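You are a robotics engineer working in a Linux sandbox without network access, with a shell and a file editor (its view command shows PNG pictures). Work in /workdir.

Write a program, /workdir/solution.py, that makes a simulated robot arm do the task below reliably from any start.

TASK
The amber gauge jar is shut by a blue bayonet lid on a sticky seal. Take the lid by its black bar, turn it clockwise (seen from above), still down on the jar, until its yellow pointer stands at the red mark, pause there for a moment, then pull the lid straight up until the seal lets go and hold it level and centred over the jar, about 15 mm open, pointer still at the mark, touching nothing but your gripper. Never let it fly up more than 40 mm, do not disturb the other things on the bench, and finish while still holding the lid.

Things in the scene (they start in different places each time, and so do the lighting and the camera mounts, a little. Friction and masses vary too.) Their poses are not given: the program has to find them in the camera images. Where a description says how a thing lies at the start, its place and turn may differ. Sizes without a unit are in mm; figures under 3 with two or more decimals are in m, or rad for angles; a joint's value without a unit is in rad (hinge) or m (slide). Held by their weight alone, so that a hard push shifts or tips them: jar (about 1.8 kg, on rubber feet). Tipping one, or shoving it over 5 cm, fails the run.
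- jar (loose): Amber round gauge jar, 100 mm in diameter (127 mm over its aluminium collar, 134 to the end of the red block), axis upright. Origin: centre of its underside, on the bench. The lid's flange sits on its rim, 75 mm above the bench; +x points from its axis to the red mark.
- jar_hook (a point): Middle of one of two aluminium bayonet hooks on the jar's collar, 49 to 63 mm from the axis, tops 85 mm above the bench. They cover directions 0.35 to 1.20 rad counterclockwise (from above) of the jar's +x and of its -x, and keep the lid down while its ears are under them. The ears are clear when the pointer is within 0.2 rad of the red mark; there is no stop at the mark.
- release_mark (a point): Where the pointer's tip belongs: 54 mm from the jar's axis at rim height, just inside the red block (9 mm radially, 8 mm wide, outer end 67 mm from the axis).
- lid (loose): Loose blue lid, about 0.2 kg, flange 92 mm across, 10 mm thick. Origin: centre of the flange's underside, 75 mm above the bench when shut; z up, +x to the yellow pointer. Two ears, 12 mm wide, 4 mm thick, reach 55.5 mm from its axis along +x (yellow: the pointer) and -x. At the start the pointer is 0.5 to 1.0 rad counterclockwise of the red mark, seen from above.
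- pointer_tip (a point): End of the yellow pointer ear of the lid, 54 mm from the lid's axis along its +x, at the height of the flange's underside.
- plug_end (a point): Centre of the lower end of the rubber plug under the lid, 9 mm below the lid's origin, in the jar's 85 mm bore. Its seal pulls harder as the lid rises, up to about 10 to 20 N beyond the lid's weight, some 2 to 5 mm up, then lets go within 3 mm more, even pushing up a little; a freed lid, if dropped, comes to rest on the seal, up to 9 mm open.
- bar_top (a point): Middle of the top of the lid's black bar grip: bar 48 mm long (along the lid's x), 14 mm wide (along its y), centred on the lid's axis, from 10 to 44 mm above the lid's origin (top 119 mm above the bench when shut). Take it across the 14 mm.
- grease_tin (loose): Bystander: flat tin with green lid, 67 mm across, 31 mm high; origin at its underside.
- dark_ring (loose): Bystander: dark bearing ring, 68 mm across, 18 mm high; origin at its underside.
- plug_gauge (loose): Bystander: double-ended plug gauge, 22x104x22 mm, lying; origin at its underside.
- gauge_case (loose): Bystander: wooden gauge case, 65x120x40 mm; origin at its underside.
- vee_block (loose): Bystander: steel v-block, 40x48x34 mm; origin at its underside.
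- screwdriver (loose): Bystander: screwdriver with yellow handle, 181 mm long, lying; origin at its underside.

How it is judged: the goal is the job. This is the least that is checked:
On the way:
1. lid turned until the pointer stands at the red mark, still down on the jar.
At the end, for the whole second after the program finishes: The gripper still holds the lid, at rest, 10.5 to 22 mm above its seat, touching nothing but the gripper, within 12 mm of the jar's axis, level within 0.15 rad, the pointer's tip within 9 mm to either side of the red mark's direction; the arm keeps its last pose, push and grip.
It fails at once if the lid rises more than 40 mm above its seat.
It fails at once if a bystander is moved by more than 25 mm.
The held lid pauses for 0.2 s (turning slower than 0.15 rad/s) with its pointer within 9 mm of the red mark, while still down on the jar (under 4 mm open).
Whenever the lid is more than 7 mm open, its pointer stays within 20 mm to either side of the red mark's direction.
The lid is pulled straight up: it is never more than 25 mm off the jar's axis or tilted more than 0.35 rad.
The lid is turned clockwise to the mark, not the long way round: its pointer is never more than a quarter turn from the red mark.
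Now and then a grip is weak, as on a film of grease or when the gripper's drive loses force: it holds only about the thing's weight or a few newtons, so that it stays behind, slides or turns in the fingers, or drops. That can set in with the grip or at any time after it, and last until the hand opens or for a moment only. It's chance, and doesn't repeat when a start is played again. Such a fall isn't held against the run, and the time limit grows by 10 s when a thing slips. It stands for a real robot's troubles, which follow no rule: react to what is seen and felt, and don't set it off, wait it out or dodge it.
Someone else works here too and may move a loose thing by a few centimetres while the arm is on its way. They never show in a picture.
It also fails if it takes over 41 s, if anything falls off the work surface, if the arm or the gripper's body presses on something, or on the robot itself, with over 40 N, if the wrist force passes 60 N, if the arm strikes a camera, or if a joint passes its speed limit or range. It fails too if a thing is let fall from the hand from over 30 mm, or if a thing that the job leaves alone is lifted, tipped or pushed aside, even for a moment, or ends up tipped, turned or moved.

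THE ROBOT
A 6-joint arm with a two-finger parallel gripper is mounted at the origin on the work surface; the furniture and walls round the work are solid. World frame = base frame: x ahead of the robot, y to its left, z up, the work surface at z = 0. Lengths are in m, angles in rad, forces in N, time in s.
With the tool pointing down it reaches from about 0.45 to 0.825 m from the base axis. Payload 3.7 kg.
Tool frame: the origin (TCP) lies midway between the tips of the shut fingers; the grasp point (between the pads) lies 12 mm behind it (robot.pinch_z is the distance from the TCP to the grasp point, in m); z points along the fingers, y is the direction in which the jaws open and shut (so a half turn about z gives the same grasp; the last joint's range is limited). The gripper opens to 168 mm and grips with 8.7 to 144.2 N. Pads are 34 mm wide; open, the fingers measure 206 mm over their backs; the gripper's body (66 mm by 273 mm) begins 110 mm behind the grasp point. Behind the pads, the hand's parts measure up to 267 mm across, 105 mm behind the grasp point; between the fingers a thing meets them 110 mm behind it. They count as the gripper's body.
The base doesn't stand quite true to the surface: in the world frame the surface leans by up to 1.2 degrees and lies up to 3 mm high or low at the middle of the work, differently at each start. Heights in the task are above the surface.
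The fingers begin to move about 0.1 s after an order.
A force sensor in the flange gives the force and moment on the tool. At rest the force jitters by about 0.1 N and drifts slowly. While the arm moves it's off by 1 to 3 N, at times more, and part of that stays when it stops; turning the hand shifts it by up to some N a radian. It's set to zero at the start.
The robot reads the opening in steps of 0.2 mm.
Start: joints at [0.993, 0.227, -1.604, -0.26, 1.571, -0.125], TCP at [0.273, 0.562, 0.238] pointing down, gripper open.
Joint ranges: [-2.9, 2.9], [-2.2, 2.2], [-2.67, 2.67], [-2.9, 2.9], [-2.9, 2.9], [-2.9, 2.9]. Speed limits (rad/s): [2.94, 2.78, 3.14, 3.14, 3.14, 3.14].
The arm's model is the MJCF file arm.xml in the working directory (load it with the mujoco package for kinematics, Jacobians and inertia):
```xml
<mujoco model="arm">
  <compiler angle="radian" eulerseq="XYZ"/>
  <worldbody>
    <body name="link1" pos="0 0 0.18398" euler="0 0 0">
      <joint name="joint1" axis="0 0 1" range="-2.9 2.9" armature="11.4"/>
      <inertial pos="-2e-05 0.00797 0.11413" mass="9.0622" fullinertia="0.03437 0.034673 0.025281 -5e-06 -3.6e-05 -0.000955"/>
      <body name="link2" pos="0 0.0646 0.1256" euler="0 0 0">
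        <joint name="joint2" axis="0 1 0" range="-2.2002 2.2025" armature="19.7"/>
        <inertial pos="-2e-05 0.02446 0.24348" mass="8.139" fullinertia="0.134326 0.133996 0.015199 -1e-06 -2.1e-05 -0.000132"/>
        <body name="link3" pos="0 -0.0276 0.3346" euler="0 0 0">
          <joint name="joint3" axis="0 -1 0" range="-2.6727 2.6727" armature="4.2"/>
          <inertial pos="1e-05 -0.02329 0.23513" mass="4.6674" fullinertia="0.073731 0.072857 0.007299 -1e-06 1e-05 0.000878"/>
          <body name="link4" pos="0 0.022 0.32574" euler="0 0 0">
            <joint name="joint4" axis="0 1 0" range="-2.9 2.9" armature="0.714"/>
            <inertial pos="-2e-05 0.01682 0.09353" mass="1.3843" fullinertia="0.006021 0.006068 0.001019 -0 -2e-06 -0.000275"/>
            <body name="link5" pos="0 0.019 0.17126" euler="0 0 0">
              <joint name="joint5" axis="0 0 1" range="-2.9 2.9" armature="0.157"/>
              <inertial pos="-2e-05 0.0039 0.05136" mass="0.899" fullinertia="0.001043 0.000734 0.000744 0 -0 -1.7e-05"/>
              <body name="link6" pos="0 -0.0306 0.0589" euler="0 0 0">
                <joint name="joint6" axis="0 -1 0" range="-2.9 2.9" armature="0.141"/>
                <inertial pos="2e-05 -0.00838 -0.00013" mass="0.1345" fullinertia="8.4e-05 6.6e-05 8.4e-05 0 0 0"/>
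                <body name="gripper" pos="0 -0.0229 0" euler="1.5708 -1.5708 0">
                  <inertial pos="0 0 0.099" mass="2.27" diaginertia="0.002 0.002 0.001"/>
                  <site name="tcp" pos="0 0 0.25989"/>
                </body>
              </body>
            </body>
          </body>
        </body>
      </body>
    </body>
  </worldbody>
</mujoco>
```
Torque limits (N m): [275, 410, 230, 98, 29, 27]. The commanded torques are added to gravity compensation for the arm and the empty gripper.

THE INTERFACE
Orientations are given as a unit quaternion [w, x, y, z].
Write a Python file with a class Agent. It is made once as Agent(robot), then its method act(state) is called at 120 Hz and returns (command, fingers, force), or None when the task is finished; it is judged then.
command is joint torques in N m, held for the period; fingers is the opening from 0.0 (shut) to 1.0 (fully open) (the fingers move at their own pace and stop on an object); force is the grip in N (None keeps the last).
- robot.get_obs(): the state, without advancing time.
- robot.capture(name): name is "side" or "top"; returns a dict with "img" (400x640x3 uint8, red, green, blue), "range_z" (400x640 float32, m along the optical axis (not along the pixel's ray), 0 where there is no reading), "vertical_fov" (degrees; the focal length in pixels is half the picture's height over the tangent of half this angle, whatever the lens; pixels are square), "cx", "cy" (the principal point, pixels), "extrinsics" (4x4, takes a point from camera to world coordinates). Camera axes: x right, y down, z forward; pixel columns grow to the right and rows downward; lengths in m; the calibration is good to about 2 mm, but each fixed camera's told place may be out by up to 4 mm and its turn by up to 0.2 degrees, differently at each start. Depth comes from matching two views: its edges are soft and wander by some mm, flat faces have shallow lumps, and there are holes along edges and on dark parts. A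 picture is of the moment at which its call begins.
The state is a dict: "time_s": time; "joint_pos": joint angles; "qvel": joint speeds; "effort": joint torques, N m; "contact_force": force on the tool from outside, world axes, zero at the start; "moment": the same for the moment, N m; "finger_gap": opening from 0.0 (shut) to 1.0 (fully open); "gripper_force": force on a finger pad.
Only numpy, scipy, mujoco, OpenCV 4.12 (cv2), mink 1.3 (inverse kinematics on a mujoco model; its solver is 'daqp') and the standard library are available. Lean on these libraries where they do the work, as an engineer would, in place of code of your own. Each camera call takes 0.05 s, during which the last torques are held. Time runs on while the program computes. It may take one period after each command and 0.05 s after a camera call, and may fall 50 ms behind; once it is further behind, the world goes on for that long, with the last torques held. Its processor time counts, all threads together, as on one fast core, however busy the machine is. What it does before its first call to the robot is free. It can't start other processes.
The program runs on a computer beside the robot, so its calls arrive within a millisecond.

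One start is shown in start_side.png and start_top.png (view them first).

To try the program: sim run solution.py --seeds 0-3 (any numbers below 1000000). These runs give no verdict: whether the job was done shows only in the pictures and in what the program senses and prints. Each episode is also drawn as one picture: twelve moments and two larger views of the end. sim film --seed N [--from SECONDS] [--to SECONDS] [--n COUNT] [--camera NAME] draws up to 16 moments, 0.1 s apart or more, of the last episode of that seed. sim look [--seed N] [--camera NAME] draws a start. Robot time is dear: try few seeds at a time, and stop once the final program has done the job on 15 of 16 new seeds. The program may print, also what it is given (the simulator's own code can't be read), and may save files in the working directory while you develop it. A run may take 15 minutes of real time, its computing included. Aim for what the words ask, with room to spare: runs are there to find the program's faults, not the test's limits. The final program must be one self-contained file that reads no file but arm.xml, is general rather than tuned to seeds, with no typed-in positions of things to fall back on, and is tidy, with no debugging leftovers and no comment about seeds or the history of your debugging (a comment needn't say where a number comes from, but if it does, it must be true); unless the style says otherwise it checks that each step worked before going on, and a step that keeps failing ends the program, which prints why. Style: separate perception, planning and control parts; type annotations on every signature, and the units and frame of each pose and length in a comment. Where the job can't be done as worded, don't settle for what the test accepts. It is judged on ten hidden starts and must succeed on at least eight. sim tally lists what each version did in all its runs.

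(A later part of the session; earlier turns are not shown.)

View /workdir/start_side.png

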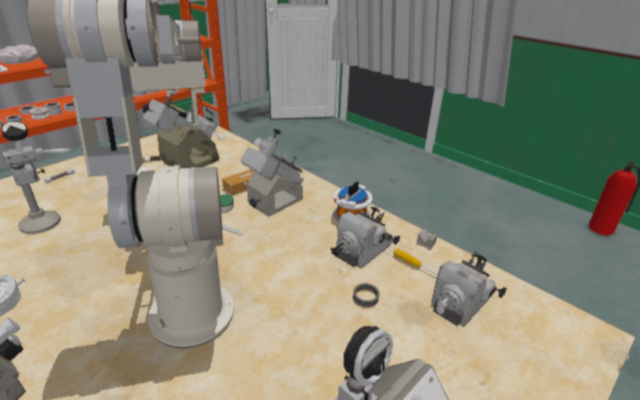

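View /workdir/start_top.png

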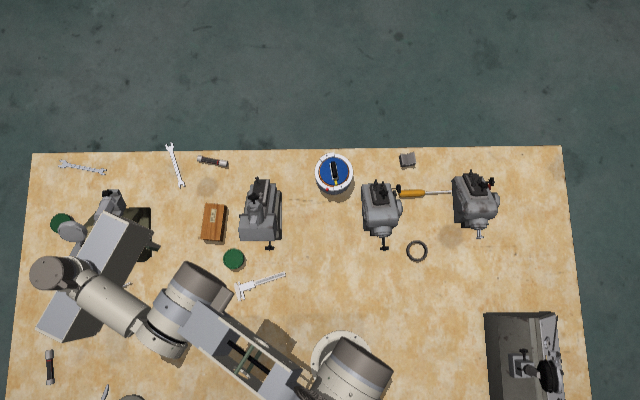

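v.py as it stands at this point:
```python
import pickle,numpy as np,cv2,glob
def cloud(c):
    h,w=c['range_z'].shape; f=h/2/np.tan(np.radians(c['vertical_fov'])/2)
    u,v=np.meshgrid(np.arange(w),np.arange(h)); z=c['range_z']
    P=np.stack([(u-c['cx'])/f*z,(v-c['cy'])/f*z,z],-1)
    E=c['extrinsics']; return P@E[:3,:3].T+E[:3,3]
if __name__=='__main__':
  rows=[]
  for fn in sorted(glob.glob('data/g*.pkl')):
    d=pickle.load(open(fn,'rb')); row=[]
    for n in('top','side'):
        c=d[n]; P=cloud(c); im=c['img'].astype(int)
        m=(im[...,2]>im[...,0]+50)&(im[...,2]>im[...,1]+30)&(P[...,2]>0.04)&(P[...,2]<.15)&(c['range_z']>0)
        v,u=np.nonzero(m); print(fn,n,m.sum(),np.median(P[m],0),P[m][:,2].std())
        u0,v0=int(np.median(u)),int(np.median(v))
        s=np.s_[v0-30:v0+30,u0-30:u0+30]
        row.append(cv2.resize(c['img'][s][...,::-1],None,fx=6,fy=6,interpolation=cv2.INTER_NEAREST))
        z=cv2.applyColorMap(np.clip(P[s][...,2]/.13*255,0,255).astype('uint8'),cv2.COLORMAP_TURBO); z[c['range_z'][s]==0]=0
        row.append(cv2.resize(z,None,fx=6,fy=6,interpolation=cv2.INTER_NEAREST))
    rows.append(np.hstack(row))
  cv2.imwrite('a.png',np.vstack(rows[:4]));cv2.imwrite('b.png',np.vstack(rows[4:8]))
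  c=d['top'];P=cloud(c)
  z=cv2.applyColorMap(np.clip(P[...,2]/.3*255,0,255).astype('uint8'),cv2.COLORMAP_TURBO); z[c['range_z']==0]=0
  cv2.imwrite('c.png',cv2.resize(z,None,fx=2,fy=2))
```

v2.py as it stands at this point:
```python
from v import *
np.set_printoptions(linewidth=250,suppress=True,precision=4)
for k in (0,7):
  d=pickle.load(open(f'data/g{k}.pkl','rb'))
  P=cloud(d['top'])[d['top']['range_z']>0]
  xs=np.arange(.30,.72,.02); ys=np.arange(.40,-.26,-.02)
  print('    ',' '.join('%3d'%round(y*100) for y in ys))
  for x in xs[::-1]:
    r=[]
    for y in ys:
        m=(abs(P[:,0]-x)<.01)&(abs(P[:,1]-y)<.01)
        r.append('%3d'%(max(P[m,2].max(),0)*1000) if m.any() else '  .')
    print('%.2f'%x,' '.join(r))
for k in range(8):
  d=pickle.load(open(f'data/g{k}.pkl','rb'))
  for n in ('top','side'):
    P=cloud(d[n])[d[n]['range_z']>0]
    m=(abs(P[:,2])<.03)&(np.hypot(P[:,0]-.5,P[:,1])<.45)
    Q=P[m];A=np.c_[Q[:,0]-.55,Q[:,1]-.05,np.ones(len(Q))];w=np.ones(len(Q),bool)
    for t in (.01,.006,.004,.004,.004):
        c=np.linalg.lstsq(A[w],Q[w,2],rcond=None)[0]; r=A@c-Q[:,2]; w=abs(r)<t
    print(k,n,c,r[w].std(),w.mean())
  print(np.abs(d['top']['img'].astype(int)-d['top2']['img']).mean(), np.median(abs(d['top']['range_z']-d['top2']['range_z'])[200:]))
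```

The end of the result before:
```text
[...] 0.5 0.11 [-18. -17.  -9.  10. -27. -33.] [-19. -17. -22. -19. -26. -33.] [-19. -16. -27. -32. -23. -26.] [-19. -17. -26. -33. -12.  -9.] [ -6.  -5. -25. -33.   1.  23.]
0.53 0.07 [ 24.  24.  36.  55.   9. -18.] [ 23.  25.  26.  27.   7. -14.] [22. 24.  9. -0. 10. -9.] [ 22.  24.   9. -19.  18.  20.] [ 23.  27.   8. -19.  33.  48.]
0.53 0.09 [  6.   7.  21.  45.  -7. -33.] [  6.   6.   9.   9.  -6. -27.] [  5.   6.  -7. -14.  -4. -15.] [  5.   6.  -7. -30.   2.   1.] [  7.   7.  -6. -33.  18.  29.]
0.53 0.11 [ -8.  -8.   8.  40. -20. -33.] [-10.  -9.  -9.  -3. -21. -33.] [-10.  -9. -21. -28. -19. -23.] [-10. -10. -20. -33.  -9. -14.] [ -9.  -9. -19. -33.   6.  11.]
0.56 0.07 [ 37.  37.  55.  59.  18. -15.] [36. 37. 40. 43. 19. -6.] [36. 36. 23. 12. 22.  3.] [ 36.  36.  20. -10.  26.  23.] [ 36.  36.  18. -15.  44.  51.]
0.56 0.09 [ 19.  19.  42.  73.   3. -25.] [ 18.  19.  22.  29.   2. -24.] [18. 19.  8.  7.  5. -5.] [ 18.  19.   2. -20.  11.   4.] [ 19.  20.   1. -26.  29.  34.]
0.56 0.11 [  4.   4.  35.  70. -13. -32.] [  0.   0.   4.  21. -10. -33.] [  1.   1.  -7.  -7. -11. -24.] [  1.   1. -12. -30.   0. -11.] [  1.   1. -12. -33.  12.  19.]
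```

```bash
cd /workdir; cat > v5.py <<'E'
from v import *
d=pickle.load(open('data/g1.pkl','rb'));c=d['top'];P=cloud(c)
sift=cv2.SIFT_create(contrastThreshold=.015)
k0,d0=sift.detectAndCompute(cv2.cvtColor(c['img'],cv2.COLOR_RGB2GRAY),None)
f=200/np.tan(np.radians(c['vertical_fov'])/2);K=np.array([[f,0,c['cx']],[0,f,c['cy']],[0,0,1]])
out=[]
for l in open('looks.txt'):
    im=cv2.imread(l.split()[-1]);k1,d1=sift.detectAndCompute(cv2.cvtColor(im,cv2.COLOR_BGR2GRAY),None)
    ms=[a for a,b in cv2.BFMatcher().knnMatch(d0,d1,k=2) if a.distance<.75*b.distance]
    X=[];U=[]
    for a in ms:
        u,v=np.round(k0[a.queryIdx].pt).astype(int)
        if c['range_z'][v,u]>0 and P[v,u,2]>-.05: X.append(P[v,u]);U.append(k1[a.trainIdx].pt)
    ok,r,t,inl=cv2.solvePnPRansac(np.array(X),np.array(U),K,None,reprojectionError=2)
    R=cv2.Rodrigues(r)[0];o=(-R.T@t).ravel()
    def bp(u,v):
        D=R.T@np.linalg.solve(K,[u,v,1]);return o+D*(.085-o[2])/D[2]
    B,G,Rr=im.astype(int).transpose(2,0,1)
    v,u=np.nonzero((B>Rr+50)&(B>G+30));p=bp(u.mean(),v.mean())
    vv,uu=np.mgrid[:400,:640];near=np.hypot(uu-u.mean(),vv-v.mean())<23
    v,u=np.nonzero(near&(Rr>G+80)&(abs(G-B)<25));q=bp(u.mean(),v.mean())-p
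    out.append([p[0],p[1],np.hypot(*p[:2]),np.arctan2(p[1],p[0]),np.arctan2(-q[1],-q[0]),len(inl)])
np.set_printoptions(precision=3,suppress=True);o=np.array(out);print(o[np.argsort(o[:,1])])
E
python v5.py
```

```text
[[  0.606   0.009   0.606   0.014  -0.484 370.   ]
 [  0.584   0.024   0.585   0.041  -0.201 119.   ]
 [  0.503   0.024   0.504   0.047   0.022 253.   ]
 [  0.557   0.027   0.558   0.048   0.262 409.   ]
 [  0.6     0.036   0.601   0.059   0.081 342.   ]
 [  0.529   0.037   0.53    0.07    0.17  258.   ]
 [  0.554   0.039   0.555   0.069   0.386 381.   ]
 [  0.497   0.045   0.499   0.09    0.377 385.   ]
 [  0.536   0.045   0.538   0.083   0.157 373.   ]
 [  0.572   0.046   0.574   0.081  -0.036 324.   ]
 [  0.58    0.05    0.583   0.086   0.556 418.   ]
 [  0.556   0.05    0.558   0.091   0.174 282.   ]
 [  0.581   0.055   0.584   0.094  -0.27  159.   ]
 [  0.617   0.056   0.62    0.09   -0.44  278.   ]
 [  0.584   0.059   0.587   0.1    -0.1   305.   ]
 [  0.596   0.059   0.599   0.099   0.18  256.   ]
 [  0.564   0.062   0.568   0.109  -0.116 285.   ]
 [  0.552   0.066   0.556   0.119  -0.262 409.   ]
 [  0.568   0.072   0.573   0.126  -0.21  308.   ]
 [  0.594   0.075   0.598   0.125  -0.511 404.   ]
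 [  0.624   0.077   0.629   0.123   0.401 301.   ]
 [  0.533   0.081   0.539   0.151  -0.201 389.   ]
 [  0.558   0.083   0.564   0.147   0.235 357.   ]
 [  0.624   0.083   0.63    0.132   0.247 430.   ]
 [  0.561   0.084   0.568   0.149   0.207 242.   ]
 [  0.488   0.088   0.496   0.177   0.563 366.   ]
 [  0.583   0.09    0.59    0.153   0.02  122.   ]
 [  0.581   0.091   0.588   0.155  -0.46  431.   ]
 [  0.505   0.091   0.513   0.178   0.249 347.   ]
 [  0.618   0.105   0.627   0.167  -0.553 395.   ]]
```

```bash
cd /workdir; cat > part_perception.py <<'E'
"""Turn a jar's bayonet lid to its red mark, pull it off the seal and hold it 15 mm open.

Units are m, rad, N and s. Points, directions and poses are in the world (robot base)
frame unless a comment says otherwise. A "heading" is an angle about the bench's normal,
counterclockwise from world +x.
"""
from __future__ import annotations

from collections.abc import Callable, Generator
from dataclasses import dataclass, replace
from typing import Any

import cv2
import mink
import mujoco
import numpy as np
from numpy.typing import NDArray
from scipy.optimize import least_squares
from scipy.spatial.transform import Rotation

Array = NDArray[np.float64]
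State = dict[str, Any]
Steps = Generator[None, None, Any]  # a routine that yields once per control period

# Jar and lid (m). Heights are above the lid's origin, the centre of its flange's underside.
SEAT_HEIGHT = 0.075  # the shut lid's origin above the bench
FLANGE_RADIUS = 0.046
FLANGE_TOP = 0.010
BAR_TOP = 0.044
BAR_WIDTH = 0.014
STRIPE_BAND = (0.026, 0.044)  # radii between which the yellow pointer lies on the flange
MARK_BAND = (0.053, 0.075)  # radii between which the red block is sought


class StepFailed(Exception):
    """A step's check did not pass; the message says why."""


def wrap(angle: float, period: float = 2 * np.pi) -> float:
    """The angle (rad) brought within half a period of zero."""
    return float((angle + period / 2) % period - period / 2)


# ------------------------------------------------------------------------- perception


@dataclass(frozen=True)
class Bench:
    """The work surface as one camera sees it."""

    point: Array  # m, a point on the surface
    axes: Array  # 3x3, bench to world: x close to world x, z the surface's normal

    @property
    def up(self) -> Array:
        """The surface's unit normal."""
        return self.axes[:, 2]

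    def height(self, points: Array) -> Array:
        """Heights (m) of points above the surface."""
        return (points - self.point) @ self.up


@dataclass(frozen=True)
class Sighting:
    """The lid and the mark as one camera sees them."""

    origin: Array  # m, the lid's origin
    pointer: float  # rad, heading of the yellow pointer
    mark: float  # rad, heading of the red block from the jar's axis


class View:
    """One picture with its depth and calibration."""

    def __init__(self, shot: dict[str, Any]) -> None:
        self.image = shot["img"]
        self.depth = shot["range_z"]  # m along the optical axis, 0 where unknown
        self.focal = self.image.shape[0] / 2 / np.tan(np.radians(shot["vertical_fov"]) / 2)  # px
        self.centre = np.array([shot["cx"], shot["cy"]])  # px
        self.axes = shot["extrinsics"][:3, :3]  # camera to world
        self.eye = shot["extrinsics"][:3, 3]  # m

    def rays(self, pixels: Array) -> Array:
        """World directions, of unit depth, through pixels (column, row)."""
        return (pixels - self.centre) / self.focal @ self.axes[:, :2].T + self.axes[:, 2]

    def project(self, points: Array) -> Array:
        """Pixels (column, row) of points (m)."""
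        local = (points - self.eye) @ self.axes
        return self.centre + self.focal * local[..., :2] / local[..., 2:]

    def on_plane(self, pixels: Array, point: Array, normal: Array) -> Array:
        """Where the pixels' rays meet the plane through a point (m)."""
        rays = self.rays(pixels)
        return self.eye + rays * ((point - self.eye) @ normal / (rays @ normal))[..., None]

    def cloud(self, stride: int) -> Array:
        """Points (m) of every stride-th pixel, as rows x columns x 3; NaN without depth."""
        rows, columns = np.mgrid[: self.depth.shape[0] : stride, : self.depth.shape[1] : stride]
        depth = self.depth[::stride, ::stride]
        depth = np.where(depth > 0, depth, np.nan)
        return self.eye + self.rays(np.dstack([columns, rows])) * depth[..., None]

    def patch(self, point: Array, radius: float, zoom: int) -> tuple[Array, Array]:
        """Colours and pixel coordinates of an enlarged square within radius (m) of a point."""
        half = radius * self.focal / ((point - self.eye) @ self.axes[:, 2])
        steps = np.arange(-half, half, 1 / zoom)
        pixels = np.dstack(np.meshgrid(steps, steps)) + self.project(point)
        colours = cv2.remap(self.image.astype(np.float32), pixels.astype(np.float32), None, cv2.INTER_LINEAR)
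        return colours, pixels


def is_blue(colours: Array) -> NDArray[np.bool_]:
    """Which RGB colours are the lid's blue, in light or in shadow."""
    red, green, blue = np.moveaxis(colours.astype(np.float32), -1, 0)
    return (blue - red > 0.22 * (blue + red) + 4) & (blue - green > 0.1 * (blue + green))


def yellowness(colours: Array) -> Array:
    """Positive for the pointer's yellow; not for blue, grey or amber."""
    red, green, blue = np.moveaxis(colours, -1, 0)
    return green - blue - 2 * np.maximum(red - 1.1 * green, 0)


def redness(colours: Array) -> Array:
    """Positive for the mark's red; not for blue, grey or amber."""
    red, green, blue = np.moveaxis(colours, -1, 0)
    return red - green - 1.5 * np.abs(green - blue)


def spot_lid(view: View) -> Array:
    """Rough origin (m) of the lid: the largest blue patch at about the jar's height."""
    rows, columns = np.nonzero(is_blue(view.image) & (view.depth > 0))
    points = view.eye + view.rays(np.column_stack([columns, rows])) * view.depth[rows, columns, None]
    level = np.abs(points[:, 2] - SEAT_HEIGHT - FLANGE_TOP) < 0.03
    mask = np.zeros(view.depth.shape, np.uint8)
    mask[rows[level], columns[level]] = 1
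    _, labels = cv2.connectedComponents(cv2.dilate(mask, np.ones((7, 7), np.uint8)))
    labels = labels[rows[level], columns[level]]
    if np.bincount(labels, minlength=1).max() < 60:
        raise StepFailed("the blue lid is not in sight")
    return points[level][labels == np.bincount(labels).argmax()].mean(axis=0) - [0, 0, FLANGE_TOP]


def fit_bench(view: View, near: Array) -> Bench:
    """The plane of the work surface round a point (m)."""
    points = view.cloud(4).reshape(-1, 3)
    points = points[(np.abs(points[:, 2]) < 0.03) & (np.linalg.norm(points - near, axis=1) < 0.45)]
    if len(points) < 300:
        raise StepFailed("the bench is not in sight")
    terms = np.column_stack([points[:, :2] - near[:2], np.ones(len(points))])
    flat = np.ones(len(points), bool)
    for tolerance in (0.010, 0.006, 0.004, 0.004, 0.004):
        plane = np.linalg.lstsq(terms[flat], points[flat, 2], rcond=None)[0]
        flat = np.abs(terms @ plane - points[:, 2]) < tolerance
    lean = Rotation.from_rotvec([plane[1], -plane[0], 0])
    return Bench(np.array([near[0], near[1], plane[2]]), lean.as_matrix())


def fit_flange(view: View, bench: Bench, guess: Array, free: Array) -> Array:
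    """The lid's origin (m) that best explains its blue outline.

    The origin may move from the guess along the two unit directions in the rows of free.
    The outline is compared by how far it extends in each direction of the picture, so the
    notches that the bar and the fingers cut into it hardly matter.
    """
    colours, pixels = view.patch(guess, 0.11, 3)
    blue = cv2.morphologyEx(is_blue(colours).astype(np.uint8), cv2.MORPH_OPEN, np.ones((4, 4), np.uint8))
    if blue.sum() < 400:
        raise StepFailed("the blue lid is not in sight")
    angles = np.linspace(0, 2 * np.pi, 48, endpoint=False)
    circle = np.column_stack([np.cos(angles), np.sin(angles)])
    seen = (pixels[blue > 0] @ circle.T).max(axis=0)
    ring = FLANGE_RADIUS * circle @ bench.axes[:, :2].T
    rims = np.vstack([ring, ring + FLANGE_TOP * bench.up])

    def misfit(unknowns: Array) -> Array:
        """Extent errors (px) for a shift (mm) along the free directions and an edge blur (px)."""
        outline = view.project(guess + unknowns[:2] @ free / 1000 + rims)
        return (outline @ circle.T).max(axis=0) + unknowns[2] - seen

    rough = least_squares(misfit, np.zeros(3), method="lm")
    fit = least_squares(misfit, rough.x, loss="cauchy", f_scale=0.4, xtol=1e-3, ftol=1e-4)
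    DBG.append((fit.x[2], np.median(np.abs(fit.fun))))
    if np.median(np.abs(fit.fun)) > 1.0 or abs(fit.x[2]) > 2.5:
        raise StepFailed("the blue patch does not have the lid's outline")
    return guess + fit.x[:2] @ free / 1000


def find_heading(view: View, bench: Bench, centre: Array, band: tuple[float, float],
                 score: Callable[[Array], Array], name: str) -> float:
    """Heading (rad) of a coloured spot that lies level with a centre (m), within a band of radii (m)."""
    colours, pixels = view.patch(centre, 0.08, 2)
    offsets = ((view.on_plane(pixels, centre, bench.up) - centre) @ bench.axes)[..., :2]
    radii = np.linalg.norm(offsets, axis=-1)
    strength = np.where((radii > band[0]) & (radii < band[1]), score(colours), 0)
    peak = np.unravel_index(strength.argmax(), strength.shape)
    DBG.append(strength[peak])
    if strength[peak] < 15:
        raise StepFailed(f"the {name} is not in sight")
    close = np.linalg.norm(offsets - offsets[peak], axis=-1) < 0.02
    weights = np.maximum(strength - 0.3 * strength[peak], 0) * close
    x, y = np.tensordot(weights, offsets, 2)
    return float(np.arctan2(y, x))


def read_dial(view: View, bench: Bench, origin: Array) -> Sighting:
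    """Headings of the pointer and the mark, given the lid's origin (m)."""
    seat = origin + (SEAT_HEIGHT - bench.height(origin)) * bench.up
    pointer = find_heading(view, bench, origin + FLANGE_TOP * bench.up, STRIPE_BAND, yellowness, "yellow pointer")
    return Sighting(origin, pointer, find_heading(view, bench, seat, MARK_BAND, redness, "red mark"))


def sight_shut_lid(view: View, bench: Bench, guess: Array) -> Sighting:
    """The lid, taken to be down on the jar, somewhere near a guess of its origin (m)."""
    seat = guess + (SEAT_HEIGHT - bench.height(guess)) * bench.up
    return read_dial(view, bench, fit_flange(view, bench, seat, bench.axes[:, :2].T))


def sight_raised_lid(view: View, bench: Bench, guess: Array) -> Sighting:
    """The lid at any height, taken to be as far from the camera as the guess of its origin (m)."""
    across = np.cross(guess - view.eye, bench.up)
    free = np.array([across / np.linalg.norm(across), bench.up])
    return read_dial(view, bench, fit_flange(view, bench, guess, free))

DBG=[]
E
cat > t1.py <<'E'
from part_perception import *
import pickle,time
np.set_printoptions(precision=2,suppress=True,linewidth=200)
for k in range(8):
    d=pickle.load(open(f'data/g{k}.pkl','rb'));S={}
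    t=time.process_time();DBG.clear()
    for n in('top','side'):
        v=View(d[n]);g=spot_lid(v);b=fit_bench(v,g);S[n]=sight_shut_lid(v,b,g)
    a,s=S['top'],S['side']
    print(k,a.origin*1000,(s.origin-a.origin)*1000,'ptr %.2f %.3f mark %.2f %.3f turn %.2f'%(a.pointer,wrap(s.pointer-a.pointer),a.mark,wrap(s.mark-a.mark),wrap(a.pointer-a.mark)),np.hstack(DBG),'%.3f'%(time.process_time()-t))
log,pics=pickle.load(open('data/e8.pkl','rb'))
v=View(pics['start']['side']);g=spot_lid(v);b=fit_bench(v,g);s0=sight_shut_lid(v,b,g)
for k,p in pics.items():
    v=View(p['side']);DBG.clear();t=time.process_time();s=sight_shut_lid(v,b,g);t=time.process_time()-t;r=sight_raised_lid(v,b,s0.origin)
    print(k,(s.origin-s0.origin)*1000,(r.origin-s0.origin)*1000,'%.3f %.3f | %.3f %.3f'%(s.pointer,s.mark,r.pointer,r.mark),np.hstack(DBG),t)
E
OMP_NUM_THREADS=1 python t1.py
```

```text
0 [605.97 101.42  75.88] [10.92 -3.47 -7.47] ptr -1.89 -0.039 mark -2.61 -0.009 turn 0.72 [ -0.38   0.1  160.36 169.09  -0.85   0.12  87.13  99.35] 0.109
1 [483.43  61.96  73.46] [-5.8 -0.3  2.7] ptr -2.88 -0.040 mark 2.53 -0.013 turn 0.86 [ -0.23   0.07 159.82 172.9   -1.1    0.13 116.17  69.85] 0.091
2 [586.14  63.01  77.83] [-0.24  4.37 -0.16] ptr -3.13 -0.035 mark 2.63 -0.009 turn 0.52 [ -0.32   0.07 145.38 158.74  -1.01   0.16 102.75  59.44] 0.079
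3 [498.63  70.68  75.58] [ 2.05  1.01 -4.15] ptr -2.47 -0.027 mark -3.05 -0.021 turn 0.58 [ -0.31   0.08 140.67 160.97  -0.98   0.1   80.49  84.78] 0.082
4 [571.57  16.69  69.8 ] [1.55 2.17 4.58] ptr -2.91 -0.025 mark 2.86 -0.029 turn 0.51 [ -0.29   0.09 153.57 155.66  -0.99   0.16 110.35  94.5 ] 0.081
5 [558.12  19.13  73.36] [ 2.86 -2.19  3.7 ] ptr -3.10 -0.011 mark 2.61 -0.011 turn 0.57 [ -0.29   0.08 163.84 158.97  -1.25   0.15  84.8   72.73] 0.076
6 [626.79   5.32  80.75] [ 1.87  1.01 -0.93] ptr -2.65 -0.019 mark 2.97 0.009 turn 0.67 [ -0.57   0.12 123.   116.51  -0.91   0.17 117.38  89.88] 0.073
7 [515.03  67.76  75.65] [-1.72  3.35  0.68] ptr -2.58 -0.016 mark 2.79 -0.023 turn 0.91 [ -0.22   0.06 151.64 147.37  -1.2    0.15 119.49  82.71] 0.067
start [0. 0. 0.] [ 0.07 -0.07  0.17] -1.929 -2.621 | -1.934 -2.623 [-0.8   0.14 88.18 99.28 -0.81  0.13 87.8  99.88] 0.01916378899999982
hover [ 0.41 -0.74 -0.  ] [ 0.5  -0.57 -0.1 ] -1.948 -2.634 | -1.948 -2.632 [ -0.86   0.18  91.66 103.27  -0.87   0.2   91.66 102.57] 0.014474136000000026
around [-0.21 -2.95  0.02] [ 1.24 -1.46 -1.16] -1.955 -2.658 | -1.956 -2.650 [ -1.05   0.38  87.54  99.82  -1.12   0.37  87.54 101.19] 0.01787451799999973
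grip [-1.89  0.09  0.03] [-0.87  0.99 -0.54] -1.883 -2.605 | -1.888 -2.601 [ -0.94   0.18  95.73 100.53  -0.92   0.18  96.33 101.15] 0.0165918679999999
mark [-1.46 -1.48  0.03] [ 0.01 -0.04 -1.16] -2.643 -2.620 | -2.636 -2.614 [-1.21  0.2  78.1  83.36 -1.13  0.19 78.1  82.81] 0.02110489900000001
open [15.37 12.9  -0.34] [ 0.46 -0.22 12.03] -2.675 -2.577 | -2.673 -2.612 [-0.52  0.18 80.56 45.72 -0.73  0.17 75.01 88.06] 0.021009899000000054
```

```bash
cd /workdir; python - <<'E'
s=open('part_perception.py').read()
s=s.replace("\nDBG=[]\n","")
s=''.join(l for l in s.splitlines(True) if 'DBG' not in l)
s=s.replace('''    mark: float  # rad, heading of the red block from the jar's axis
''','''    mark: float  # rad, heading of the red block from the jar's axis
    block: Array  # m, the red block, at the height of the jar's rim
''')
a=s.index('def find_heading'); b=s.index('def sight_shut_lid')
s=s[:a]+'''def find_spot(view: View, bench: Bench, centre: Array, band: tuple[float, float],
              score: Callable[[Array], Array], name: str) -> Array:
    """The middle (m) of a coloured spot that lies level with a centre (m), within a band of radii (m)."""
    colours, pixels = view.patch(centre, 0.08, 2)
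    points = view.on_plane(pixels, centre, bench.up)
    radii = np.linalg.norm(points - centre, axis=-1)
    strength = np.where((radii > band[0]) & (radii < band[1]), score(colours), 0)
    peak = np.unravel_index(strength.argmax(), strength.shape)
    if strength[peak] < 15:
        raise StepFailed(f"the {name} is not in sight")
    close = np.linalg.norm(points - points[peak], axis=-1) < 0.02
    weights = np.maximum(strength - 0.3 * strength[peak], 0) * close
    return np.tensordot(weights, points, 2) / weights.sum()


def read_dial(view: View, bench: Bench, origin: Array) -> Sighting:
    """The pointer and the mark, given the lid's origin (m)."""
    stripe = find_spot(view, bench, origin + FLANGE_TOP * bench.up, STRIPE_BAND, yellowness, "yellow pointer")
    block = find_spot(view, bench, bench.seat(origin), MARK_BAND, redness, "red mark")
    return Sighting(origin, bench.heading(stripe - origin), bench.heading(block - origin), block)


'''+s[b:]
s=s.replace('''    seat = guess + (SEAT_HEIGHT - bench.height(guess)) * bench.up
    return read_dial(view, bench, fit_flange(view, bench, seat, bench''','''    return read_dial(view, bench, fit_flange(view, bench, bench.seat(guess), bench''')
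s=s.replace('''        return (points - self.point) @ self.up
''','''        return (points - self.point) @ self.up

    def seat(self, origin: Array) -> Array:
        """Where a lid's origin (m) would be if the lid were straight down on the jar."""
        return origin + (SEAT_HEIGHT - self.height(origin)) * self.up

    def heading(self, direction: Array) -> float:
        """The heading (rad) of a direction."""
        x, y, _ = direction @ self.axes
        return float(np.arctan2(y, x))
''')
s+='''

def find_obstacles(view: View) -> Array:
    """Points (m) of the things on the bench that are taller than the jar, leaving out the arm."""
    points = view.cloud(2)
    arm = cv2.dilate((points[..., 2] > ARM_LEVEL).astype(np.uint8), np.ones((15, 15), np.uint8))
    return points[(points[..., 2] > SEAT_HEIGHT + BAR_TOP + 0.02) & (arm == 0)]


class Perception:
    """Keeps track of the lid.

    The first survey uses both cameras. Later the arm hides the jar from above, so the side
    camera works alone, corrected by how far it differed from the joint result.
    """

    def __init__(self, robot: Any) -> None:
        self.robot = robot
        top = View(robot.capture("top"))
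        guess = spot_lid(top)
        top_bench = fit_bench(top, guess)
        above = sight_shut_lid(top, top_bench, guess)
        self.obstacles = find_obstacles(top)

        side = View(robot.capture("side"))
        guess = spot_lid(side)
        self.side_bench = fit_bench(side, guess)
        beside = sight_shut_lid(side, self.side_bench, guess)

        lean = Rotation.from_matrix([top_bench.axes, self.side_bench.axes]).mean().as_matrix()
        apart = above.origin - beside.origin
        if np.linalg.norm(apart) > 0.02 or abs(wrap(above.mark - beside.mark)) > 0.15:
            raise StepFailed("the two cameras disagree about the jar")
        self.offset = apart / 2  # m, added to what the side camera sees
        self.twist = wrap(above.mark - beside.mark)  # rad, added to its headings
        self.lid = self._corrected(beside)
        self.bench = Bench(self.lid.origin - SEAT_HEIGHT * lean[:, 2], lean)

    def _corrected(self, seen: Sighting) -> Sighting:
        return Sighting(seen.origin + self.offset, seen.pointer + self.twist,
                        seen.mark + self.twist, seen.block + self.offset)

    def look_shut(self) -> Sighting:
        """Find the shut lid again, wherever the jar stands now."""
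        view = View(self.robot.capture("side"))
        self.lid = self._corrected(sight_shut_lid(view, self.side_bench, spot_lid(view)))
        return self.lid

    def look_raised(self, guess: Array) -> Sighting:
        """Measure the lid, which may be off its seat, near a guess of its origin (m)."""
        view = View(self.robot.capture("side"))
        self.lid = self._corrected(sight_raised_lid(view, self.side_bench, guess - self.offset))
        return self.lid

    def opening(self) -> float:
        """How far (m) the lid was above its seat at the last look."""
        return float(self.bench.height(self.lid.origin)) - SEAT_HEIGHT


# --------------------------------------------------------------------------- planning


@dataclass(frozen=True)
class Pose:
    """A pose of the tool."""

    position: Array  # m, the TCP
    rotation: Rotation  # tool to world

    def shifted(self, shift: Array) -> Pose:
        """This pose moved by a vector (m)."""
        return replace(self, position=self.position + shift)

    def turned(self, rotation_vector: Array) -> Pose:
        """This pose turned about the TCP by a rotation vector (rad)."""
        return replace(self, rotation=Rotation.from_rotvec(rotation_vector) * self.rotation)


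def body_clearance(pose: Pose, obstacles: Array) -> float:
    """Distance (m) from the gripper's body to the nearest obstacle; negative if they overlap."""
    local = pose.rotation.inv().apply(obstacles - pose.position)
    outside = np.column_stack([np.abs(local[:, :2]) - BODY_HALF_SIZE, local[:, 2] + BODY_SETBACK])
    distances = np.linalg.norm(np.maximum(outside, 0), axis=1) + np.minimum(outside.max(axis=1), 0)
    return float(distances.min(initial=np.inf))


def plan_grasp(lid: Sighting, bench: Bench, obstacles: Array) -> Pose:
    """The tool's pose for taking the bar across its width, square to the bench.

    Of the two ways round, it takes the one that keeps the last joint near the middle of its
    range. It grips higher on the bar if the gripper's body would turn close by an obstacle.
    """
    turn = wrap(lid.mark - lid.pointer)
    bearing = bench.heading(lid.origin)
    heading = bearing + wrap(lid.pointer + turn / 2 - bearing, np.pi) - turn / 2
    rotation = Rotation.from_matrix(bench.axes) * Rotation.from_euler("ZX", [heading, np.pi])
    nearby = obstacles[np.linalg.norm(obstacles - lid.origin, axis=1) < 0.3]
    for depth in GRIP_DEPTHS:
        grasp = Pose(lid.origin + (BAR_TOP - depth) * bench.up, rotation)
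        sweep = [grasp.turned(angle * bench.up) for angle in np.linspace(0, turn, 6)]
        if min(body_clearance(pose, nearby) for pose in sweep) > 0.012:
            break
    return grasp


def plan_transit(start: Pose, goal: Pose, obstacles: Array) -> list[Pose]:
    """Poses that lead up from the start, across above all obstacles on the way, and down to the goal."""
    span = (goal.position - start.position)[:2]
    offsets = obstacles[:, :2] - start.position[:2]
    along = np.clip(offsets @ span / max(span @ span, 1e-9), 0, 1)
    on_the_way = np.linalg.norm(offsets - along[:, None] * span, axis=1) < 0.15
    level = max(obstacles[on_the_way, 2].max(initial=0) + 0.05, start.position[2], goal.position[2])
    above = [replace(pose, position=np.array([*pose.position[:2], level])) for pose in (start, goal)]
    return [*above, goal]


def travel_time(start: Pose, goal: Pose) -> float:
    """A comfortable duration (s) for a free move."""
    distance = np.linalg.norm(goal.position - start.position)
    angle = (goal.rotation * start.rotation.inv()).magnitude()
    return float(max(0.3, 2.3 * np.sqrt(distance), 1.2 * np.sqrt(angle)))


def minimum_jerk(duration: float) -> Array:
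    """The share of a smooth move that falls in each control period of a duration (s)."""
    phase = np.linspace(0, 1, max(round(duration / PERIOD), 1) + 1)
    return np.diff(phase**3 * (10 - 15 * phase + 6 * phase**2))


# ---------------------------------------------------------------------------- control


class Arm:
    """Makes the tool follow a target pose: differential IK, then computed-torque PID."""

    def __init__(self, state: State) -> None:
        self.model = mujoco.MjModel.from_xml_path("arm.xml")
        self.model.opt.gravity[:] = 0  # the robot compensates gravity itself
        self.data = mujoco.MjData(self.model)
        self.reference = mink.Configuration(self.model, np.array(state["joint_pos"]))
        self.task = mink.FrameTask("tcp", "site", position_cost=1.0, orientation_cost=1.0)
        self.limits = [mink.ConfigurationLimit(self.model, min_distance_from_limits=0.05),
                       mink.VelocityLimit(self.model, {f"joint{i}": 2.0 for i in range(1, 7)})]
        self.speed = np.zeros(6)  # rad/s, of the reference
        self.integral = np.zeros(6)  # rad/s^2
        self.wrench = np.zeros(6)  # N and N m on the tool, smoothed
        self.zero = np.zeros(6)  # the wrench with nothing touched
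        self.sense(state)
        self.target = self.pose()
        self.jaw_target = JAW_RANGE  # m
        self.grip_force = LIGHT_GRIP  # N

    def sense(self, state: State) -> None:
        """Take in the robot's state."""
        self.data.qpos[:] = state["joint_pos"]
        self.data.qvel[:] = state["qvel"]
        mujoco.mj_forward(self.model, self.data)
        self.wrench += 0.3 * (np.concatenate([state["contact_force"], state["moment"]]) - self.wrench)
        self.jaw = state["finger_gap"] * JAW_RANGE  # m
        self.pad_force = state["gripper_force"]  # N

    def pose(self) -> Pose:
        """The tool's measured pose."""
        site = self.data.site("tcp")
        return Pose(site.xpos.copy(), Rotation.from_matrix(site.xmat.reshape(3, 3)))

    def force(self) -> Array:
        """The force (N) on the tool."""
        return (self.wrench - self.zero)[:3]

    def side_force(self, up: Array) -> Array:
        """The sideways force (N) at the pads of the upright hand.

        It comes from the moment, whose zero shifts far less than the force's as the hand turns.
        """
        return np.cross(up, (self.wrench - self.zero)[3:]) / SENSOR_TO_PADS

    def command(self) -> tuple[Array, float, float]:
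        """Joint torques (N m), finger opening (0 to 1) and grip (N) for the next period."""
        rotation = mink.SO3.from_matrix(self.target.rotation.as_matrix())
        self.task.set_target(mink.SE3.from_rotation_and_translation(rotation, self.target.position))
        error = self.reference.q - self.data.qpos
        speed = mink.solve_ik(self.reference, [self.task], PERIOD, "daqp", damping=1e-8, limits=self.limits)
        self.reference.integrate_inplace(speed, PERIOD)
        feedforward = np.clip((speed - self.speed) / PERIOD, -8.0, 8.0)
        self.speed = speed
        self.integral = np.clip(self.integral + 6.0 * BANDWIDTH**2 * error * PERIOD, -20.0, 20.0)
        feedback = BANDWIDTH**2 * error + 1.6 * BANDWIDTH * (speed - self.data.qvel) + self.integral
        torque = np.zeros(6)
        mujoco.mj_mulM(self.model, self.data, torque, feedforward + feedback)
        torque = np.clip(torque + self.data.qfrc_bias, -TORQUE_LIMITS, TORQUE_LIMITS)
        return torque, self.jaw_target / JAW_RANGE, self.grip_force

    def move(self, goal: Pose, duration: float, *each_period: Callable[[], None]) -> Steps:
        """Move the target smoothly to a goal in a duration (s). The calls may nudge it, or raise."""
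        shift = goal.position - self.target.position
        turn = (goal.rotation * self.target.rotation.inv()).as_rotvec()
        for share in minimum_jerk(duration):
            self.target = self.target.shifted(share * shift).turned(share * turn)
            for call in each_period:
                call()
            yield

    def go(self, goal: Pose, *each_period: Callable[[], None]) -> Steps:
        """A move at the pace for free space."""
        yield from self.move(goal, travel_time(self.target, goal), *each_period)

    def wait(self, duration: float, *each_period: Callable[[], None]) -> Steps:
        """Stay for a duration (s)."""
        yield from self.move(self.target, duration, *each_period)

    def tare(self) -> Steps:
        """Come to rest and take the wrench there as zero."""
        yield from self.wait(0.15)
        readings = []
        for _ in self.wait(0.15):
            readings.append(self.wrench.copy())
            yield
        self.zero = np.mean(readings, axis=0)


class Job:
    """The steps of the task, each with its check."""

    def __init__(self, arm: Arm, eyes: Perception) -> None:
        self.arm = arm
        self.eyes = eyes
        self.up = eyes.bench.up
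        self.pulled = False  # whether the lid may have left its seat
        self.low = arm.target  # the lowest pose the hand is meant to take on the bar

    def run(self) -> Steps:
        """Do the task, letting go and starting afresh when a step fails."""
        self.arm.jaw_target = OPEN_JAW
        for pose in plan_transit(self.arm.target, self.hover(self.grasp()), self.eyes.obstacles):
            yield from self.arm.go(pose, self.expect_no_contact)
        for attempt in range(1, ATTEMPTS + 1):
            try:
                yield from self.reach_bar()
                yield from self.grip_bar()
                yield from self.seat_lid()
                yield from self.turn_to_mark()
                yield from self.pull_open()
                return
            except StepFailed as reason:
                print(f"attempt {attempt} failed: {reason}")
                yield from self.let_go()
        raise StepFailed(f"{ATTEMPTS} attempts failed")

    def grasp(self) -> Pose:
        """The grasp for the lid as last seen."""
        return plan_grasp(self.eyes.lid, self.eyes.bench, self.eyes.obstacles)

    def hover(self, grasp: Pose) -> Pose:
        """The pose straight above a grasp, with the fingers clear of the bar."""
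        return grasp.shifted(HOVER_HEIGHT * self.up)

    def jar_shift(self) -> Generator[None, None, float]:
        """Look again, at rest, and give the distance (m) the lid has moved along the bench."""
        yield from self.arm.wait(0.1)
        before = self.eyes.lid.origin
        now = (self.eyes.look_raised(before) if self.pulled else self.eyes.look_shut()).origin
        yield
        return float(np.linalg.norm(np.cross(now - before, self.up)))

    # Checks and reflexes, called once per period.

    def expect_no_contact(self) -> None:
        if np.linalg.norm(self.arm.force()) > 12.0:
            raise StepFailed("the hand ran into something")

    def expect_firm_grip(self) -> None:
        if abs(self.arm.jaw - BAR_WIDTH) > 0.0015 or self.arm.pad_force < FIRM_GRIP / 2:
            raise StepFailed(f"no firm grip on the bar (gap {self.arm.jaw * 1000:.1f} mm, "
                             f"{self.arm.pad_force:.0f} N)")
        if np.linalg.norm(self.arm.force()) > 35.0:
            raise StepFailed("the lid resists too hard")

    def give_sideways(self) -> None:
        """Yield along the bench, so that the jar guides the hand instead of being pushed."""
        force = self.arm.side_force(self.up)
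        size = np.linalg.norm(force)
        if size > SIDE_DEADBAND:
            speed = min(SIDE_ADMITTANCE * (size - SIDE_DEADBAND), 0.02)
            self.arm.target = self.arm.target.shifted(force / size * speed * PERIOD)

    def rest_on_jar(self) -> None:
        """Yield along the jar's axis, keeping the lid lightly pressed down."""
        speed = np.clip(AXIAL_ADMITTANCE * (self.arm.force() @ self.up - RESTING_FORCE), -0.005, 0.005)
        self.arm.target = self.arm.target.shifted(speed * PERIOD * self.up)

    # Steps.

    def reach_bar(self) -> Steps:
        """Bring the open fingers round the bar, following the jar if it has been moved."""
        for _ in range(5):
            moved = yield from self.jar_shift()
            grasp = self.grasp()
            yield from self.arm.go(self.hover(grasp), self.expect_no_contact)
            if moved > 0.005:
                continue
            self.low = grasp
            yield from self.arm.move(grasp, 0.9, self.expect_no_contact)
            yield from self.arm.tare()
            if (yield from self.jar_shift()) < 0.007:
                return
            yield from self.arm.go(self.hover(grasp), self.expect_no_contact)
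        raise StepFailed("the jar does not stay in one place")

    def grip_bar(self) -> Steps:
        """Close slowly, letting the bar centre the hand, then squeeze."""
        arm = self.arm
        arm.jaw_target = NEAR_JAW
        yield from arm.wait(0.2, self.give_sideways)
        while arm.jaw_target > BAR_WIDTH - 0.004:
            arm.jaw_target -= CLOSING_SPEED * PERIOD
            self.give_sideways()
            yield
        arm.jaw_target, arm.grip_force = 0.0, FIRM_GRIP
        yield from arm.wait(0.4, self.give_sideways, self.rest_on_jar)
        self.expect_firm_grip()

    def lower_until(self, force: float, travel: float) -> Generator[None, None, bool]:
        """Move down until the jar pushes back with a force (N); False if not within a travel (m)."""
        for _ in range(max(round(travel / LOWERING_SPEED / PERIOD), 0)):
            if self.arm.force() @ self.up > force:
                return True
            self.arm.target = self.arm.target.shifted(-LOWERING_SPEED * PERIOD * self.up)
            self.give_sideways()
            yield
        return False

    def seat_lid(self) -> Steps:
        """Press the lid home, so that its opening can be counted from the seat."""
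        travel = 0.003 + (max(self.eyes.opening(), 0) + 0.002 if self.pulled else 0)
        if not (yield from self.lower_until(SEATING_FORCE, travel)):
            raise StepFailed("the fingers slide down the bar")
        self.low = self.arm.target

    def turn_to_mark(self) -> Steps:
        """Turn the seated lid until the camera shows the pointer at the mark, and pause there."""
        arm = self.arm
        reflexes = (self.expect_firm_grip, self.give_sideways, self.rest_on_jar)
        lid = self.eyes.lid
        seat = self.eyes.bench.seat(lid.origin)
        # The grip has lined the bar up with the tool's x axis.
        bar = self.eyes.bench.heading(arm.target.rotation.apply([1, 0, 0]))
        turn = wrap(lid.mark - bar, np.pi)
        for _ in range(3):
            yield from arm.move(arm.target.turned(turn * self.up), 0.3 + 2.0 * np.sqrt(abs(turn)), *reflexes)
            yield from arm.wait(PAUSE, *reflexes)
            lid = self.eyes.look_raised(seat)
            yield
            if self.eyes.opening() > 0.004:
                raise StepFailed("the lid is not down on the jar")
            turn = wrap(lid.mark - lid.pointer)
            if abs(turn) < 0.07:
                return
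            if abs(turn) > 0.35:
                break
        raise StepFailed(f"the pointer is {abs(turn):.2f} rad off the mark")

    def pull_open(self) -> Steps:
        """Pull straight up at a set pace, then see that the lid came along and the jar did not."""
        arm = self.arm
        shut, start = self.eyes.lid, arm.pose()
        self.low = arm.target
        self.pulled = True
        yield from arm.move(start.shifted(OPENING * self.up), 2.2, self.expect_firm_grip, self.give_sideways)
        for _ in range(2):
            yield from arm.wait(0.3, self.expect_firm_grip)
            expected = shut.origin + arm.pose().position - start.position
            lid = self.eyes.look_raised(expected)
            yield
            rise = (lid.origin - shut.origin) @ self.up
            if abs(rise - OPENING) > 0.0035:
                raise StepFailed(f"the lid slipped: it is {rise * 1000:.0f} mm open")
            if np.linalg.norm(lid.block - shut.block) > 0.008 or abs(arm.force() @ self.up) > 8.0:
                raise StepFailed("the lid is not free of the jar")
            if abs(wrap(lid.mark - lid.pointer)) > 0.13:
                raise StepFailed("the pointer has left the mark")
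        self.expect_firm_grip()
        print(f"holding the lid {rise * 1000:.1f} mm open by the camera, "
              f"the pointer {wrap(lid.pointer - lid.mark):+.2f} rad from the mark")

    def let_go(self) -> Steps:
        """Put the lid down if it is held, open the fingers and withdraw above the bar."""
        arm = self.arm
        if arm.jaw_target < BAR_WIDTH:
            yield from self.lower_until(SEATING_FORCE / 2, (arm.target.position - self.low.position) @ self.up)
        arm.jaw_target, arm.grip_force = OPEN_JAW, LIGHT_GRIP
        yield from arm.wait(0.35)
        rise = max(HOVER_HEIGHT - (arm.target.position - self.low.position) @ self.up, 0.0)
        yield from arm.go(arm.target.shifted(rise * self.up))


class Agent:
    """Runs the job one control period at a time."""

    def __init__(self, robot: Any) -> None:
        self.robot = robot
        self.arm = Arm(robot.get_obs())
        self.steps = self.program()

    def program(self) -> Steps:
        try:
            yield from Job(self.arm, Perception(self.robot)).run()
        except StepFailed as reason:
            print(f"giving up: {reason}")

    def act(self, state: State) -> tuple[Array, float, float] | None:
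        self.arm.sense(state)
        try:
            next(self.steps)
        except StopIteration:
            return None
        return self.arm.command()
'''
s=s.replace('''red block is sought
''','''red block is sought

# Robot.
PERIOD = 1 / 120  # s
TORQUE_LIMITS = np.array([275.0, 410.0, 230.0, 98.0, 29.0, 27.0])  # N m
JAW_RANGE = 0.168  # m
BODY_HALF_SIZE = np.array([0.033, 0.137])  # m, the gripper's body along tool x and y
BODY_SETBACK = 0.1165  # m along tool -z, from the TCP to the widest parts of the hand
SENSOR_TO_PADS = 0.25  # m along tool z
ARM_LEVEL = 0.36  # m, world z above which whatever the top camera sees is taken for the arm

# The job.
OPENING = 0.0155  # m, the hand's rise from the seated lid
PAUSE = 0.6  # s at the mark
HOVER_HEIGHT = 0.05  # m above the grasp
GRIP_DEPTHS = (0.021, 0.017, 0.013)  # m of the fingertips below the bar's top, best first
OPEN_JAW = 0.056  # m, while moving round the bar
NEAR_JAW = 0.032  # m, from where the fingers close slowly
CLOSING_SPEED = 0.014  # m/s of the gap
LOWERING_SPEED = 0.008  # m/s
LIGHT_GRIP = 10.0  # N
FIRM_GRIP = 70.0  # N
SEATING_FORCE = 8.0  # N
RESTING_FORCE = 3.0  # N
ATTEMPTS = 4

# Servo.
BANDWIDTH = np.array([30.0, 30.0, 32.0, 42.0, 48.0, 42.0])  # rad/s, per joint
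SIDE_ADMITTANCE = 0.0025  # m/s per N
SIDE_DEADBAND = 0.4  # N
AXIAL_ADMITTANCE = 0.0003  # m/s per N
''')
open('solution.py','w').write(s)
E
cat > dev_base.py <<'E'

# ---- dev logging
import pickle, os, time as _t, inspect
_A=Agent
class _R:
    def __init__(s,r,a): s.r=r; s.a=a
    def get_obs(s): return s.r.get_obs()
    def capture(s,n):
        c=s.r.capture(n); s.a.pics.append((s.a.phase(),n,c,s.a.arm.pose().position,s.a.t)); return c
class Agent(_A):
    def __init__(s,robot):
        s.log=[];s.pics=[];s.t=0
        super().__init__(_R(robot,s))
    def phase(s):
        g=s.steps;n=[]
        for f in inspect.stack(0):
            if f.function in('reach_bar','turn_to_mark','pull_open'): return f.function
        return 'init'
    def ph(s):
        g=s.steps;n=[]
        while g is not None and hasattr(g,'gi_code'):
            n.append(g.gi_code.co_name);g=g.gi_yieldfrom
        return n[2] if len(n)>2 else 'x'
    def act(s,st):
        s.t=st['time_s']
        r=super().act(st)
        if r is not None and 'HOOK' in globals(): r=HOOK(s,st,r)
        a=s.arm
        s.log.append((st['time_s'],s.ph(),a.data.site_xpos[0].copy(),a.target.position,a.wrench-a.zero,a.jaw,a.pad_force,a.data.qpos.copy(),a.data.site_xmat[0].copy()))
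        if r is None:
            fn='data/r%d_%d.pkl'%(_t.time()*10%1e6,os.getpid()); pickle.dump((s.log,s.pics),open(fn,'wb')); print(fn)
            o=[];last=None
            for l in s.log:
                if l[1]!=last: o.append([l[1],l[0],0,0,0]);last=l[1]
                o[-1][2]=max(o[-1][2],np.linalg.norm(l[4][3:5])*4);o[-1][3]=min(o[-1][3],l[4][2]);o[-1][4]=max(o[-1][4],l[4][2])
            print(' | '.join('%s@%.1f s%.1f z%.0f/%.0f'%tuple(x) for x in o))
        return r
E
cat > show.py <<'E'
import pickle,sys,numpy as np
np.set_printoptions(linewidth=220,suppress=True,precision=2,sign=' ',floatmode='fixed')
log,pics=pickle.load(open(sys.argv[1],'rb'));a,b,n=map(float,sys.argv[2:5])
for l in [l for l in log if a<=l[0]<=b][::int(n)]:
    print('%.2f %-12s'%l[:2],l[2]*1000,(l[3]-l[2])*1000,l[4],'%.1f %.0f'%(l[5]*1000,l[6]))
E
cat solution.py dev_base.py > dev.py; sim run dev.py --seeds 1,42,44
```

```text
seed 1: ran (26.56 s)
  peaks (forces smoothed over 0.04 s; joint_speed as a share of its limit): {'wrist_N': 19.7, 'joint_speed': 0.39}
  printed:
    attempt 1 failed: the lid is not free of the jar
    holding the lid 13.4 mm open by the camera, the pointer -0.05 rad from the mark
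    data/r163719_1530.pkl
    go@0.0 s1.4 z-3/4 | reach_bar@3.5 s0.3 z-1/1 | grip_bar@5.3 s2.6 z-1/4 | seat_lid@7.5 s0.6 z0/4 | turn_to_mark@7.5 s2.2 z-1/10 | pull_open@11.7 s1.8 z-21/2 | let_go@14.2 s3.1 z-21/1 | reach_bar@17.0 s0.3 z-2/1 | grip_bar@18.8 s1.9 z-2/3 | seat_lid@21.0 s1.7 z0/6 | turn_to_mark@21.0 s2.1 z0/9 | pull_open@22.3 s3.8 z-20/0 | x@25.3 s0.1 z-3/0
seed 42: stopped at 8.93 s: the arm or the gripper's body pressed on something with over 40 N (gripper body/arm wrist3 on frame_gauge_c12) (8.93 s)
  peaks (forces smoothed over 0.04 s; joint_speed as a share of its limit): {'wrist_N': 41.25, 'joint_speed': 0.41}
  printed:
    attempt 1 failed: the lid resists too hard
seed 44: ran (30.52 s)
  peaks (forces smoothed over 0.04 s; joint_speed as a share of its limit): {'wrist_N': 19.78, 'joint_speed': 0.41}
  printed:
    attempt 1 failed: the lid is not free of the jar
    attempt 2 failed: the fingers slide down the bar
    holding the lid 13.9 mm open by the camera, the pointer -0.02 rad from the mark
    data/r164054_1532.pkl
    go@0.0 s1.3 z-3/4 | reach_bar@3.3 s0.4 z-1/2 | grip_bar@5.1 s3.4 z-0/3 | seat_lid@7.3 s0.5 z0/4 | turn_to_mark@7.3 s2.4 z-1/11 | pull_open@9.9 s1.6 z-20/0 | let_go@12.4 s2.3 z-20/3 | reach_bar@15.2 s0.2 z-0/2 | grip_bar@17.1 s3.0 z-2/6 | seat_lid@19.2 s1.1 z0/7 | let_go@20.0 s0.8 z-3/7 | reach_bar@20.9 s0.2 z-1/2 | grip_bar@22.8 s3.3 z-1/5 | seat_lid@24.9 s0.6 z0/5 | turn_to_mark@24.9 s1.6 z-1/11 | pull_open@26.3 s3.8 z-19/6 | x@29.2 s0.0 z-2/0
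seed 1 drawn, picture: /workdir/pics/film_12_1.png
seed 42 drawn, picture: /workdir/pics/film_12_42.png
seed 44 drawn, picture: /workdir/pics/film_12_44.png
3 run
```

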